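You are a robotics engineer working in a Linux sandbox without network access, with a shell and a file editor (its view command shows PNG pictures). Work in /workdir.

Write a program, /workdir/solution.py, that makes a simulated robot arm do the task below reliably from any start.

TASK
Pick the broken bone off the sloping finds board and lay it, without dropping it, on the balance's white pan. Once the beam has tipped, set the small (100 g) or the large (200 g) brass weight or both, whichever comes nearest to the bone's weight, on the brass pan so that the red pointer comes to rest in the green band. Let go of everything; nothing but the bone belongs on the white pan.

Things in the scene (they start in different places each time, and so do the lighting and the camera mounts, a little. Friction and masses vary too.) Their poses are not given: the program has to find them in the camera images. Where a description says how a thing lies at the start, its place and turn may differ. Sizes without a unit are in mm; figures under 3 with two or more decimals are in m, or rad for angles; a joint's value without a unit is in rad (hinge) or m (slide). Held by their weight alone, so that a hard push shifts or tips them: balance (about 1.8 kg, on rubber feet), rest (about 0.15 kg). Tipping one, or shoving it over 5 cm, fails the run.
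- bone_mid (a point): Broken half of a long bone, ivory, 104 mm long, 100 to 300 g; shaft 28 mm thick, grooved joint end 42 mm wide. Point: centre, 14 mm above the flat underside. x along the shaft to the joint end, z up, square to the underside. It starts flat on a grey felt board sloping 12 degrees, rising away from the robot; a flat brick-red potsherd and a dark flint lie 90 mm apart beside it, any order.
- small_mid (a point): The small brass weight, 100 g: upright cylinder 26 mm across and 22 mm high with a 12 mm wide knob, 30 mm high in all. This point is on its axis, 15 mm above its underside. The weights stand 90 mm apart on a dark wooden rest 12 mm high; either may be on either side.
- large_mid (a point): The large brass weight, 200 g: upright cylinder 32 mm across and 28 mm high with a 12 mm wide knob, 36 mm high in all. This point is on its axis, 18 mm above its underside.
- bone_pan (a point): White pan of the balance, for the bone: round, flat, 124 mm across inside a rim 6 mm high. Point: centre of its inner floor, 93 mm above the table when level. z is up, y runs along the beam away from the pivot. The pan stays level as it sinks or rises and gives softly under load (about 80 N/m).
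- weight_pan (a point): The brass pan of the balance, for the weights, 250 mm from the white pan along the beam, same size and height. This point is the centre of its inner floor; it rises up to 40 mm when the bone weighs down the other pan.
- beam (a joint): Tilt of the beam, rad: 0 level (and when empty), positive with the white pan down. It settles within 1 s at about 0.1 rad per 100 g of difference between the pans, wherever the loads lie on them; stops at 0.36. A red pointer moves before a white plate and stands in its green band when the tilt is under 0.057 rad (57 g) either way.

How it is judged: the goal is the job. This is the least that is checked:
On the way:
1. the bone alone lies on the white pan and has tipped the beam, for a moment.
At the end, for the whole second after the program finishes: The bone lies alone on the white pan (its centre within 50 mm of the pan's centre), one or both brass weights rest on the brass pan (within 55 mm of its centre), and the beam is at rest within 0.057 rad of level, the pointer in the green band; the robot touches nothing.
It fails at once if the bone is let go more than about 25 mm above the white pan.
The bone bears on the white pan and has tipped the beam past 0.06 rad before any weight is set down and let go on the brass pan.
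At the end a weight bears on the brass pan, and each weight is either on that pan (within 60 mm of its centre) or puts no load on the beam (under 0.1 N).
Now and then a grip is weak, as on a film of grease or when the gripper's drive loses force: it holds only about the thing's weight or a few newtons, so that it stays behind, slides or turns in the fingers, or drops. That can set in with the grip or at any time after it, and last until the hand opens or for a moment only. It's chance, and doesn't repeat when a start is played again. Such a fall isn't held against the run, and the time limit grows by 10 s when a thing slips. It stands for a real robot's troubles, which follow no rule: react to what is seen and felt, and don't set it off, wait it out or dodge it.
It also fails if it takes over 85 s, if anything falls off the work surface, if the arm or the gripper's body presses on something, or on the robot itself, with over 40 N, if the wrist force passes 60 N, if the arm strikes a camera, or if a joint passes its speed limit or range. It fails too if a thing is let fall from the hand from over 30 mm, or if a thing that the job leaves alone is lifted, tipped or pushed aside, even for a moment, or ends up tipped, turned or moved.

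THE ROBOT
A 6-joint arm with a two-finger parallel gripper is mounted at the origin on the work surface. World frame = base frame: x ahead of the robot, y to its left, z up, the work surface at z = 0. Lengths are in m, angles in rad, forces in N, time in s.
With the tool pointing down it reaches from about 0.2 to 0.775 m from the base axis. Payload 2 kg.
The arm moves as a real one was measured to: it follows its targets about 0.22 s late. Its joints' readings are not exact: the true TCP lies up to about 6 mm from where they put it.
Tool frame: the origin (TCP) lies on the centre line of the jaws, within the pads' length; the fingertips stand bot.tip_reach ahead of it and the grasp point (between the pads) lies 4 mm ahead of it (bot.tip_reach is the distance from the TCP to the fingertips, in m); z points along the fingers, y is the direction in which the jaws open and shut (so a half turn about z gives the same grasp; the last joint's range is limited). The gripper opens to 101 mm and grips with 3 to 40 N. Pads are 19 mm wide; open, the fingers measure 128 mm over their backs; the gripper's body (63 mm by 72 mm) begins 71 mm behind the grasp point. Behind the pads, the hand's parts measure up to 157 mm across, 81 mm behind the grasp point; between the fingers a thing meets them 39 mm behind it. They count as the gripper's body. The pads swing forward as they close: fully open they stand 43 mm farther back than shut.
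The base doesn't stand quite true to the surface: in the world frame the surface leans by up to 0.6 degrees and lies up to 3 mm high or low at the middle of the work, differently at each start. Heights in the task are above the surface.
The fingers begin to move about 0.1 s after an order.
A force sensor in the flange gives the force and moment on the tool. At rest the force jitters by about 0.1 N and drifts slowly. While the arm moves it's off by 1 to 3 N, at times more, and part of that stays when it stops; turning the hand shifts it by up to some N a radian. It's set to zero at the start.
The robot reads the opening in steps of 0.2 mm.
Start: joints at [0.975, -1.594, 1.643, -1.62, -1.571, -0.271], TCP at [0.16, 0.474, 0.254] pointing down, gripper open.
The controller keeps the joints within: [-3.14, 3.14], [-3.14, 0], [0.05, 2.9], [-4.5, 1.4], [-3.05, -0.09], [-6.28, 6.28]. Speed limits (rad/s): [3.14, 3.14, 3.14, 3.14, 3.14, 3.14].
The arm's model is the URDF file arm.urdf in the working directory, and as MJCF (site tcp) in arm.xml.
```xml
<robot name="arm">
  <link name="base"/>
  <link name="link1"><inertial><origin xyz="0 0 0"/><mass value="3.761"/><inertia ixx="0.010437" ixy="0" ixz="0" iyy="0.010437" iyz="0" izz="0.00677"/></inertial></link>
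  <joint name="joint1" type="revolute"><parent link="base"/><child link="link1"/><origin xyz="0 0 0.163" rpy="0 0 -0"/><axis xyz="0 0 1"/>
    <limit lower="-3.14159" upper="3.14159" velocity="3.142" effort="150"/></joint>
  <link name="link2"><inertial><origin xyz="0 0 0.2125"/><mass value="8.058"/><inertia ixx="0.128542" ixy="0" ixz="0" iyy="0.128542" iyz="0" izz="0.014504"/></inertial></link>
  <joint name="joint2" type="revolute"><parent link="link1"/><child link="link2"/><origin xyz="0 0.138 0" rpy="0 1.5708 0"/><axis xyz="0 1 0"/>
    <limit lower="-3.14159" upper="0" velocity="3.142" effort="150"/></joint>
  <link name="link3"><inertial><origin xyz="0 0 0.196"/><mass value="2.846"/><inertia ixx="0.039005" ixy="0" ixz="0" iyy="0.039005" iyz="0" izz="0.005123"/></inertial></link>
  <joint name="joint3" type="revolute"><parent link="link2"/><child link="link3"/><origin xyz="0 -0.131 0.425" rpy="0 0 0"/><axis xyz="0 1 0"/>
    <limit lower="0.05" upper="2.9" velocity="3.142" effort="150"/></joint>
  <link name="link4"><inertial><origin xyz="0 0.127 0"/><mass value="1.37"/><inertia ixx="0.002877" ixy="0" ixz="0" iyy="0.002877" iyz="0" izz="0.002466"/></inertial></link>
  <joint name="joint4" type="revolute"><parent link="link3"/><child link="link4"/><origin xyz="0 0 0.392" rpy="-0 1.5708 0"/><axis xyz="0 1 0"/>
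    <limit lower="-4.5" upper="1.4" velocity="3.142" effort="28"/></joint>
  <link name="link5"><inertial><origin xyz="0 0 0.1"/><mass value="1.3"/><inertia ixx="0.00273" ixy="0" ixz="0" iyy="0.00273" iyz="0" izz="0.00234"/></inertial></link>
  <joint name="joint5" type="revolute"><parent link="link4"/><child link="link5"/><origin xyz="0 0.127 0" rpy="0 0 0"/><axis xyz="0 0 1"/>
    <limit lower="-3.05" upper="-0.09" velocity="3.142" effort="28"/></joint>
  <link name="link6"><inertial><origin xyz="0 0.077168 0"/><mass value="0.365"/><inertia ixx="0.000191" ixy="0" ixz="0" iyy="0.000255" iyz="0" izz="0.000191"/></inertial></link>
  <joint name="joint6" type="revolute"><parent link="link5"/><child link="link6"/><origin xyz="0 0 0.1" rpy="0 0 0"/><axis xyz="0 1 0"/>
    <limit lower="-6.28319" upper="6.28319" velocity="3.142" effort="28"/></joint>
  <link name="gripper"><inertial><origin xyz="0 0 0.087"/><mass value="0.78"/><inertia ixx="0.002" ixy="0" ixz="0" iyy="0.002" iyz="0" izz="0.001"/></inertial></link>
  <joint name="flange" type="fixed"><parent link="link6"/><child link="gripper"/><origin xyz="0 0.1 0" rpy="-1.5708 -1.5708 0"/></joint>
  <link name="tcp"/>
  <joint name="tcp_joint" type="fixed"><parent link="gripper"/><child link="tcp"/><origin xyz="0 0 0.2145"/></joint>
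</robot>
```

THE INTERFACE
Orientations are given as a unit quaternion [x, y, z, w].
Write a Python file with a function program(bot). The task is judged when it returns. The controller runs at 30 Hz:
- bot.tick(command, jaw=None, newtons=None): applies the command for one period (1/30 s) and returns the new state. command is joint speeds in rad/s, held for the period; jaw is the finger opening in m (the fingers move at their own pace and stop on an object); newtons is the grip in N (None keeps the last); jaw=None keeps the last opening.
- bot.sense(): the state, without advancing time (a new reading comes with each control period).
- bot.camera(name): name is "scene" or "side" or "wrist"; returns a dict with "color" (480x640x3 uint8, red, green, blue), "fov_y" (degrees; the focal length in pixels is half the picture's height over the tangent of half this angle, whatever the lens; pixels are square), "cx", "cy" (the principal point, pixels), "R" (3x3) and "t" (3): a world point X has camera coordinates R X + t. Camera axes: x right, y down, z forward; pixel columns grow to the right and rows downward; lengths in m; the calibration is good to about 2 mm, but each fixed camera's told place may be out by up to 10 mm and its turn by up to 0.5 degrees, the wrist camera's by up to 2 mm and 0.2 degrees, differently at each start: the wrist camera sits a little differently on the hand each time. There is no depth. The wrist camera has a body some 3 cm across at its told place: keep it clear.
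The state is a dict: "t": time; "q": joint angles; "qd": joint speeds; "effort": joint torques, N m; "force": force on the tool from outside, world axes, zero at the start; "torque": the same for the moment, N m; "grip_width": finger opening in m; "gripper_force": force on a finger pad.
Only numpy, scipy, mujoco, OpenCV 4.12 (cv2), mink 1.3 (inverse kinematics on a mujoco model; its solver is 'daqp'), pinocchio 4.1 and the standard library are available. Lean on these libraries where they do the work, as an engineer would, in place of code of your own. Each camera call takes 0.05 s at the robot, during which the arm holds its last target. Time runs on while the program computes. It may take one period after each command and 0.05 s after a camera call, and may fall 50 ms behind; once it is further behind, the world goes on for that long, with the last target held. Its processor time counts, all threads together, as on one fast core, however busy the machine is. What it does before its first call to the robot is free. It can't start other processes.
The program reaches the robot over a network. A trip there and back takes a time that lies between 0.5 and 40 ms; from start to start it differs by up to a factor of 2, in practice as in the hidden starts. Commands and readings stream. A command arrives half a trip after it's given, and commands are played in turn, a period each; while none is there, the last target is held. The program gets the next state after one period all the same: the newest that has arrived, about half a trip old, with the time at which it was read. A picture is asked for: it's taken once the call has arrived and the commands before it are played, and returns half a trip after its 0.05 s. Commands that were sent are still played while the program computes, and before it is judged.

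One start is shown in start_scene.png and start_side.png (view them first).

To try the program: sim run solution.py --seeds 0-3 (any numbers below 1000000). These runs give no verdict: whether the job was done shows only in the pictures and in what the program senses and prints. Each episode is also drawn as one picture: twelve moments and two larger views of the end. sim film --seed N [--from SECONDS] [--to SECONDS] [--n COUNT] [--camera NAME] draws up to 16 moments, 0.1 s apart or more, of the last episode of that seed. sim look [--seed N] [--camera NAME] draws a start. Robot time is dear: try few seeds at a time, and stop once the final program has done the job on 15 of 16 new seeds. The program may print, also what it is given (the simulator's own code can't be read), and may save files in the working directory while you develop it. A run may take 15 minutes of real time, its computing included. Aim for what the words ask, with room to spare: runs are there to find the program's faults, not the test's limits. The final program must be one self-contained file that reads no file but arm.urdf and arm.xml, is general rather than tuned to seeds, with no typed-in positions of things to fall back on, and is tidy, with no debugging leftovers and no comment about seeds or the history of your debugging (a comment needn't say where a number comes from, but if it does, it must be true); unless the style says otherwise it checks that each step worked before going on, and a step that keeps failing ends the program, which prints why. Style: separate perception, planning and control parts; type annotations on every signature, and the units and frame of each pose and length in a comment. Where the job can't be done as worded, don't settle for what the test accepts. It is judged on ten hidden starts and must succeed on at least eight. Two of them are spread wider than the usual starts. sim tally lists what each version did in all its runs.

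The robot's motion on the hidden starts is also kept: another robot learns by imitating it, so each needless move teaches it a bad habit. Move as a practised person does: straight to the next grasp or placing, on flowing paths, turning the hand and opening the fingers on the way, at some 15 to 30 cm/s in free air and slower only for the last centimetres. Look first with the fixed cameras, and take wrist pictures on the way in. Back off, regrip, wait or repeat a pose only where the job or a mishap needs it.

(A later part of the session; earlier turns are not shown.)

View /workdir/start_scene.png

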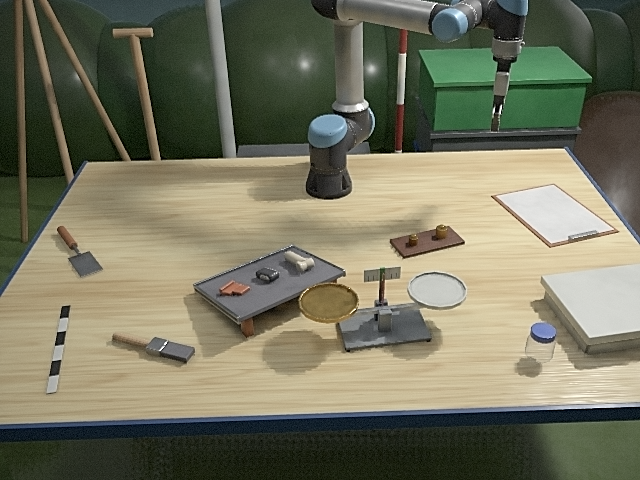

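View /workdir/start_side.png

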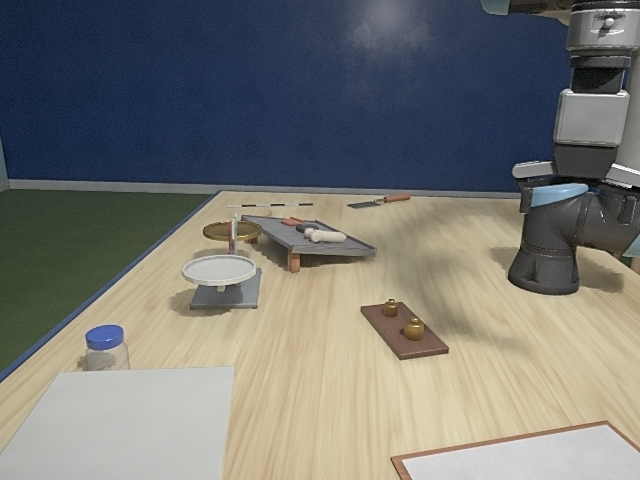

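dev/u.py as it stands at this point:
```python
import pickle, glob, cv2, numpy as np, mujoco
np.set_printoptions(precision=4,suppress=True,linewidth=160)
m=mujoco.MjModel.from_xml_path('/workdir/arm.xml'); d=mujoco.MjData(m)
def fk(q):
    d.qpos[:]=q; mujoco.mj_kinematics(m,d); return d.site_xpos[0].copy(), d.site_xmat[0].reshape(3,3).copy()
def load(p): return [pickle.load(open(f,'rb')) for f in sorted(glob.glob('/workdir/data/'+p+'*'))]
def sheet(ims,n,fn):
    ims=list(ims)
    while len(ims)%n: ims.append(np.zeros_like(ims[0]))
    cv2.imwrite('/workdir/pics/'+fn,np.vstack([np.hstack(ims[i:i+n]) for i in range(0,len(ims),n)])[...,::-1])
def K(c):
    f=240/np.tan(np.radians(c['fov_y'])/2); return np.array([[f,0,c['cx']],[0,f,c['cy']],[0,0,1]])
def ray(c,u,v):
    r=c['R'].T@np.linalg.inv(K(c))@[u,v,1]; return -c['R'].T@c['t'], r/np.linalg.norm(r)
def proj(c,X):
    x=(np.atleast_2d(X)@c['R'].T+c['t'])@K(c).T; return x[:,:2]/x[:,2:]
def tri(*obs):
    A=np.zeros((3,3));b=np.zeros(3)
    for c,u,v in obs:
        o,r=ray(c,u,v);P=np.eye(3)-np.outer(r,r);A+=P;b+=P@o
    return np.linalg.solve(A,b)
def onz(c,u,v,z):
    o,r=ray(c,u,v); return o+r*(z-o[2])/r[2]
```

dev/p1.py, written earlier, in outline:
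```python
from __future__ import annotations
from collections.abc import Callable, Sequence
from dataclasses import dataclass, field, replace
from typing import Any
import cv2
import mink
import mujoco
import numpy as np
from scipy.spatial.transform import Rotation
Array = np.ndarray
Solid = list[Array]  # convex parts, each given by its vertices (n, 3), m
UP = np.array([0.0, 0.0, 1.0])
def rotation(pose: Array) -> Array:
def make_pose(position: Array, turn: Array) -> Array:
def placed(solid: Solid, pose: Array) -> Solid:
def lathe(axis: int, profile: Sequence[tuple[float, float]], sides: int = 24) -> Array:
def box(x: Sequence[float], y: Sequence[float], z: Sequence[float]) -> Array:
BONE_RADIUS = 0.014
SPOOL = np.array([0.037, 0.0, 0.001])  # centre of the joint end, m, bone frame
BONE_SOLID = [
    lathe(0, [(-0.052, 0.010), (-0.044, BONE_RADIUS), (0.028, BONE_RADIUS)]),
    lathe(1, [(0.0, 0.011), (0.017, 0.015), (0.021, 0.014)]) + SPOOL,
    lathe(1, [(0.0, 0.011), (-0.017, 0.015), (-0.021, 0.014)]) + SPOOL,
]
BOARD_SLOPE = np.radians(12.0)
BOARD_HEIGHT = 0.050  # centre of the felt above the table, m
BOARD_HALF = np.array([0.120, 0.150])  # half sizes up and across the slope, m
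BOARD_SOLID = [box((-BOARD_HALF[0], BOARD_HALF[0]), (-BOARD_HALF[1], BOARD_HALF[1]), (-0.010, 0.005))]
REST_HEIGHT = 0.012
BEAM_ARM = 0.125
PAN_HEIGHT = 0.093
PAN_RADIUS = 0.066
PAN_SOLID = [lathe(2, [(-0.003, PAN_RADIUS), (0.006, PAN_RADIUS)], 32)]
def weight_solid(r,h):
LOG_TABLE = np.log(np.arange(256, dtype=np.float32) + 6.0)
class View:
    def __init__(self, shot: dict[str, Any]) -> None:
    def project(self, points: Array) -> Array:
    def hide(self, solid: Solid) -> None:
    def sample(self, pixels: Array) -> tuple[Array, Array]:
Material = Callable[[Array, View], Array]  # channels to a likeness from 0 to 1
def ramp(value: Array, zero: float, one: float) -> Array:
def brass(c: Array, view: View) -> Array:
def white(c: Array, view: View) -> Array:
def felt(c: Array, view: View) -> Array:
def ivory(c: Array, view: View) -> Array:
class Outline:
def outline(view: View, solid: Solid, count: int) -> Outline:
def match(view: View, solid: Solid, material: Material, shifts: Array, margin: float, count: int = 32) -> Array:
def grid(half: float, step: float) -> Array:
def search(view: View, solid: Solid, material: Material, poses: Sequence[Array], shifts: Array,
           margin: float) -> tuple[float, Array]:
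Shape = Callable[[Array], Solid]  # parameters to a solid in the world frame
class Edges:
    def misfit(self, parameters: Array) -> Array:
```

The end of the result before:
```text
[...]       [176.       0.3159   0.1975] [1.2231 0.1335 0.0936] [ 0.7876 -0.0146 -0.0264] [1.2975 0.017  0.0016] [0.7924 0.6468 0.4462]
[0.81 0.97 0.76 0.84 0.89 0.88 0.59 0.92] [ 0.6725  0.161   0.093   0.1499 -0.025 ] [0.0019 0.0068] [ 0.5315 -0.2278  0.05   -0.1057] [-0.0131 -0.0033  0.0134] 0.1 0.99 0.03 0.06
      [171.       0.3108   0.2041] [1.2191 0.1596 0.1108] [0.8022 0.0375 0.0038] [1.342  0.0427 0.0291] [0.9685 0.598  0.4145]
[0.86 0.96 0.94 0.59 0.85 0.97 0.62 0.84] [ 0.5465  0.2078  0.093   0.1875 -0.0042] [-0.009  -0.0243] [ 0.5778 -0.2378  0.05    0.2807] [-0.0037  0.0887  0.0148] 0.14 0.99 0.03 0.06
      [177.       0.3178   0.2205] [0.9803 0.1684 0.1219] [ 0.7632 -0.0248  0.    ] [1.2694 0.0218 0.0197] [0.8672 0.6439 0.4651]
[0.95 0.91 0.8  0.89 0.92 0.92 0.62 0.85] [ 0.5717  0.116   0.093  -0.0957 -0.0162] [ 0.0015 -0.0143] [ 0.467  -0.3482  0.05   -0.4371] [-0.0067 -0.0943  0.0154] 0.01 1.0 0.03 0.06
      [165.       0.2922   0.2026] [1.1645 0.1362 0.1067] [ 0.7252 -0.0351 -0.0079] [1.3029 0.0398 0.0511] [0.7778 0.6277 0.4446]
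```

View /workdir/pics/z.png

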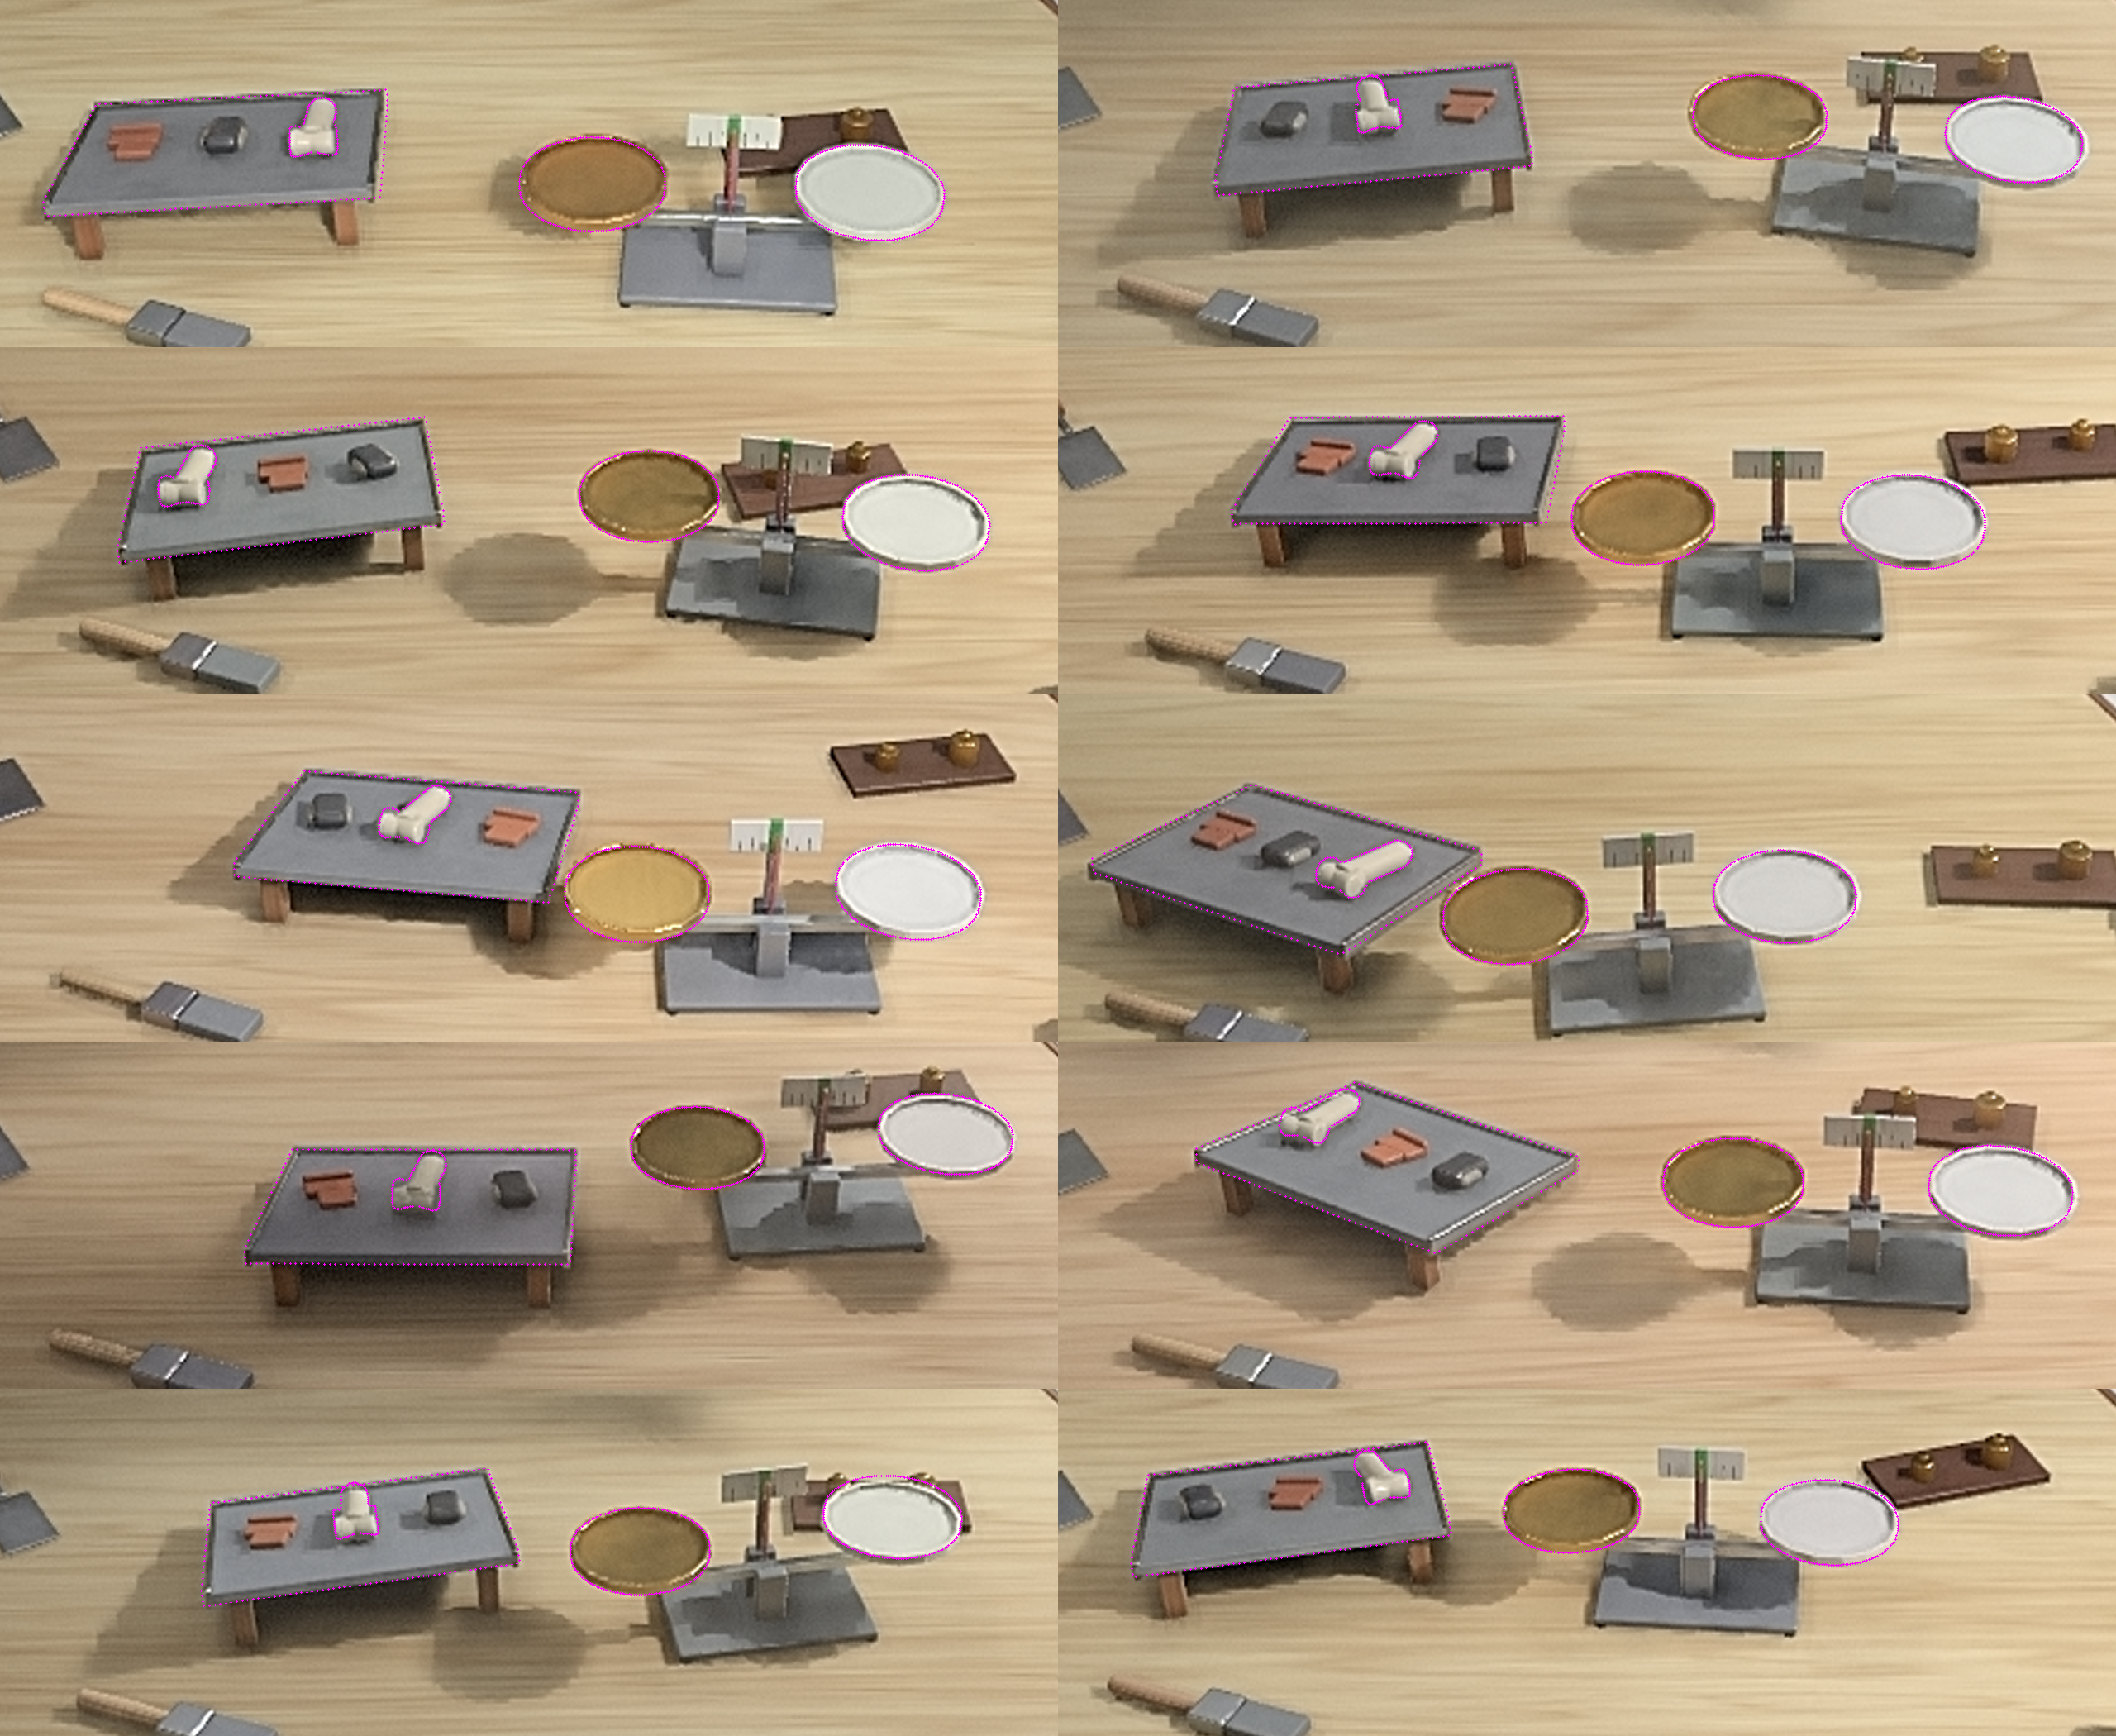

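```bash
cd /workdir; cat > dev/t2.py <<'E'
from u import *
from p1 import *
import time
O=load('sv')
def draw(v,solid,im,s=1,col=(255,0,255)):
    o=outline(v,solid,150)
    for p in v.project(o.blend@np.vstack(solid)): cv2.circle(im,tuple(((p+.5)*s-.5).round().astype(int)),1,col,-1)
def crop(c,v,solid,r=80,s=3):
    im=cv2.resize(c['color'],None,fx=s,fy=s,interpolation=cv2.INTER_CUBIC); draw(v,solid,im,s)
    p=v.project(np.vstack(solid).mean(0))*s
    return cv2.getRectSubPix(im,(480,480),tuple(p))
def bpose(b): return np.r_[b[:4],BOARD_SLOPE*np.sin(b[3]),-BOARD_SLOPE*np.cos(b[3])]
def mk(c):
    v=View(c); v.clear[292:]=0; return v
def bone(p):
    r,xe,rt,xt,sx,sz,r0,r1,yw,r2,rs=p
    S=np.array([sx,0,sz])
    return [lathe(0,[(xe,rt),(xt,r),(.028,rs)]),lathe(1,[(0,r0),(yw-.004,r1),(yw,r2)])+S,lathe(1,[(0,r0),(-yw+.004,r1),(-yw,r2)])+S]
ims=[]
for o,bd,bn,wp,bp,ws in zip(O,[(.4789,-.3018,.05,.1657),(.5449,-.3701,.05,.0764)],[(.46,-.305),(.535,-.285)],[(.57,.33),(.67,.23)],[(.55,.09),(.66,-.01)],[((.365,.357),(.359,.267)),((.46,.22),(.46,.13))]):
    S=[c for c in o['pics'] if c['tag']=='still']; M=[c for c in o['pics'] if c['tag']=='moving']
    B=bpose(np.array(bd)); T=[];TB=[]
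    for c in (M[4],S[4],M[5],S[5]):
        v=mk(c); p=B.copy(); p[:2]=bn; p[2]=.063
        t=time.process_time()
        s,p=search(v,BONE_SOLID,ivory,[p+[0,0,0,y,0,0] for y in (-.2,0,.2)],grid(.045,.005),.005)
        p,e,q=fit([(v,lambda b:placed(BONE_SOLID,b),ivory)],p,p,np.array([.02,.02,.01,.2,0,0]))
        print('bone',round(s,2),round(q,2),p,time.process_time()-t)
        T.append(v)
    x=np.r_[p,.014,-.052,.010,-.044,.037,.001,.011,.015,.021,.014,.014]
    sh=lambda x:placed(bone(x[6:]),x[:6])
    sp=np.r_[.01,.01,.01,.1,.01,.01,[.003]*11]; sp[7]=0
    x,e,q=fit([(v,sh,ivory) for v in T],x,x,sp,reaches=(4,3,3,2,2,2)); print(q,x[:6],x[6:]*1000,[np.std(k.misfit(x)).round(2) for k in e])
    ims+=[crop(c,v,sh(x)) for c,v in zip((M[4],S[4]),T)]
    sh=lambda b:placed([box((-b[4],b[4]),(-b[5],b[5]),(-.01,.005))],bpose(b)); x=np.r_[bd,.12,.15]
    x[:2]+=p[:2]-bn
    x,e,q=fit([(v,sh,felt) for v in T],x,x,np.array([.02,.02,.01,.1,.005,.005]),reaches=(25,15,8,4,2,2)); print('board',q,x,rotation(bpose(x)).T@(p[:3]-x[:3]))
    for nm,mat,g,cs in (('white',white,wp,(M[2],S[2],M[3],S[3])),('brass',brass,bp,(M[2],S[2],M[3],S[3]))):
        T=[]
        for c in cs:
            v=mk(c); s,p=search(v,PAN_SOLID,mat,[np.r_[g,.093,0,0,0]],grid(.045,.005),.006)
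            p,e,q=fit([(v,lambda b:placed(PAN_SOLID,b),mat)],p,p,np.array([.02,.02,.01,0,0,0]))
            print(nm,round(s,2),round(q,2),p[:3],e[0].tried)
            if s>.5: T.append((c,v)); p0=p
        sh=lambda x:placed([lathe(2,[(x[7],x[6]),(.006,x[6])],32)],x[:6]); x=np.r_[p0,.066,-.003]
        x,e,q=fit([(v,sh,mat) for c,v in T],x,x,np.array([.01,.01,.01,0,0,0,.003,.003])); print(q,x,[np.std(k.misfit(x)).round(2) for k in e])
        ims.append(crop(*T[0],sh(x),s=2))
    for g,(r,h) in zip(ws,((.016,.028),(.013,.022))):
        T=[];W=weight_solid(r,h)
        for c in (M[0],S[0],M[1],S[1],M[2]):
            v=mk(c); s,p=search(v,W,brass,[np.r_[g,.012+(h+.008)/2,0,0,0]],grid(.04,.003),.004)
            if s<.5: continue
            p,e,q=fit([(v,lambda b:placed(W,b),brass)],p,p,np.array([.02,.02,.01,0,0,0]),reaches=(4,2,2))
            print('w',round(s,2),round(q,2),p[:3],e[0].tried)
            T.append((c,v)); p0=p
        if not T: continue
        sh=lambda x:placed(weight_solid(x[6],h),x[:6]); x=np.r_[p0,r]
        x,e,q=fit([(v,sh,brass) for c,v in T],x,x,np.array([.01,.01,.01,0,0,0,.003])); print(q,x,[np.std(k.misfit(x)).round(2) for k in e])
        ims.append(crop(*T[0],sh(x),s=5))
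sheet(ims,4,'z.png')
E
python dev/t2.py
```

View /workdir/pics/z.png

```text
bone 0.6 0.74 [ 0.5003 -0.3077  0.0583  0.2592  0.0345 -0.2066] 0.006016609000000006
bone 0.58 0.87 [ 0.5019 -0.306   0.0595  0.2726  0.0345 -0.2066] 0.004989778
bone 0.66 0.79 [ 0.5022 -0.3039  0.0622  0.2809  0.0345 -0.2066] 0.0048808179999999535
bone 0.65 0.85 [ 0.5025 -0.3026  0.0615  0.2826  0.0345 -0.2066] 0.005233457999999969
0.9205020920502092 [ 0.5041 -0.3042  0.0665  0.2693  0.0364 -0.2064] [ 13.6159 -52.      11.3796 -43.5932  36.0024   0.5899  10.9791  14.2302  19.9844  11.7861  13.727 ] [np.float64(0.64), np.float64(0.91), np.float64(0.44), np.float64(0.6)]
board 0.8656126482213439 [ 0.5067 -0.3065  0.0508  0.1564  0.1211  0.1474] [-0.0012  0.0046  0.0112]
white 0.62 0.66 [0.6029 0.3345 0.0788] 90
white 0.69 0.93 [0.603  0.3311 0.1045] 90
white 0.81 0.81 [0.5996 0.3364 0.0977] 52
white 0.16 0.11 [0.5815 0.2927 0.0931] 37
0.9638009049773756 [0.6028 0.331  0.1036 0.     0.     0.     0.0667 0.0013] [np.float64(0.54), np.float64(0.54), np.float64(0.67)]
brass 0.79 0.86 [0.5546 0.0815 0.0861] 90
brass 0.78 0.84 [0.5561 0.0825 0.0907] 74
brass 0.77 0.88 [0.5561 0.0831 0.0916] 73
brass 0.76 0.84 [0.557  0.0821 0.0957] 73
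0.8210862619808307 [ 0.5573  0.0833  0.0943  0.      0.      0.      0.0653 -0.0048] [np.float64(0.81), np.float64(0.79), np.float64(0.88), np.float64(0.95)]
w 0.6 0.85 [0.3687 0.353  0.0272] 65
w 0.62 0.88 [0.364  0.3606 0.0251] 65
w 0.56 0.91 [0.3621 0.3626 0.0246] 66
w 0.56 0.85 [0.3622 0.363  0.0256] 66
0.7441860465116279 [0.3649 0.3593 0.0325 0.     0.     0.     0.0153] [np.float64(0.9), np.float64(0.86), np.float64(0.61), np.float64(0.64)]
w 0.59 0.77 [0.3619 0.2601 0.0173] 62
w 0.62 0.89 [0.36   0.2658 0.0274] 61
w 0.67 0.92 [0.3564 0.2689 0.0197] 62
w 0.63 0.89 [0.3558 0.2709 0.0192] 62
0.7615062761506276 [0.3597 0.2675 0.0314 0.     0.     0.     0.0115] [np.float64(0.96), np.float64(0.77), np.float64(0.67), np.float64(0.83)]
bone 0.64 0.71 [ 0.521  -0.2891  0.0561  0.0401  0.016  -0.2088] 0.005110838000000006
bone 0.59 0.84 [ 0.5219 -0.2873  0.0584  0.035   0.016  -0.2088] 0.004824117999999933
bone 0.56 0.77 [ 0.5229 -0.2859  0.0615  0.0305  0.016  -0.2088] 0.00479300699999996
bone 0.56 0.78 [ 0.5232 -0.2852  0.0618  0.0399  0.016  -0.2088] 0.004880626999999915
0.8943089430894309 [ 0.5239 -0.2864  0.0645  0.0263  0.0173 -0.2087] [ 13.7436 -52.      11.8954 -43.6036  36.5453   0.7188  10.6316  14.0364  19.9489  12.1648  13.7702] [np.float64(0.52), np.float64(0.73), np.float64(0.47), np.float64(0.61)]
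board 0.8477157360406091 [ 0.5323 -0.3769  0.0507  0.0725  0.1207  0.1496] [-0.0001  0.0921  0.0114]
white 0.63 0.95 [0.6783 0.2405 0.0991] 37
white 0.77 0.96 [0.6793 0.2407 0.0997] 74
white 0.74 0.82 [0.6799 0.2379 0.0998] 74
white 0.65 0.53 [0.6797 0.2366 0.0983] 38
0.8839285714285714 [ 0.6793  0.2412  0.0939  0.      0.      0.      0.0673 -0.0048] [np.float64(0.61), np.float64(0.66), np.float64(0.76), np.float64(0.74)]
brass 0.24 0.64 [ 0.657  -0.0103  0.0875] 33
brass 0.41 0.65 [ 0.6595 -0.0099  0.0907] 55
brass 0.45 0.71 [ 0.6594 -0.0124  0.0901] 90
brass 0.46 0.72 [ 0.6592 -0.012   0.092 ] 90
Traceback (most recent call last):
  File "/workdir/dev/t2.py", line 46, in <module>
    x,e,q=fit([(v,sh,mat) for c,v in T],x,x,np.array([.01,.01,.01,0,0,0,.003,.003])); print(q,x,[np.std(k.misfit(x)).round(2) for k in e])
          ~~~^^^^^^^^^^^^^^^^^^^^^^^^^^^^^^^^^^^^^^^^^^^^^^^^^^^^^^^^^^^^^^^^^^^^^^^
  File "/workdir/dev/p1.py", line 274, in fit
    parameters = adjust([*edges, *earlier], parameters, prior, spread, 0.35 * reach)
  File "/workdir/dev/p1.py", line 257, in adjust
    misfit = np.concatenate([e.misfit(start) for e in edges])
ValueError: need at least one array to concatenate
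```

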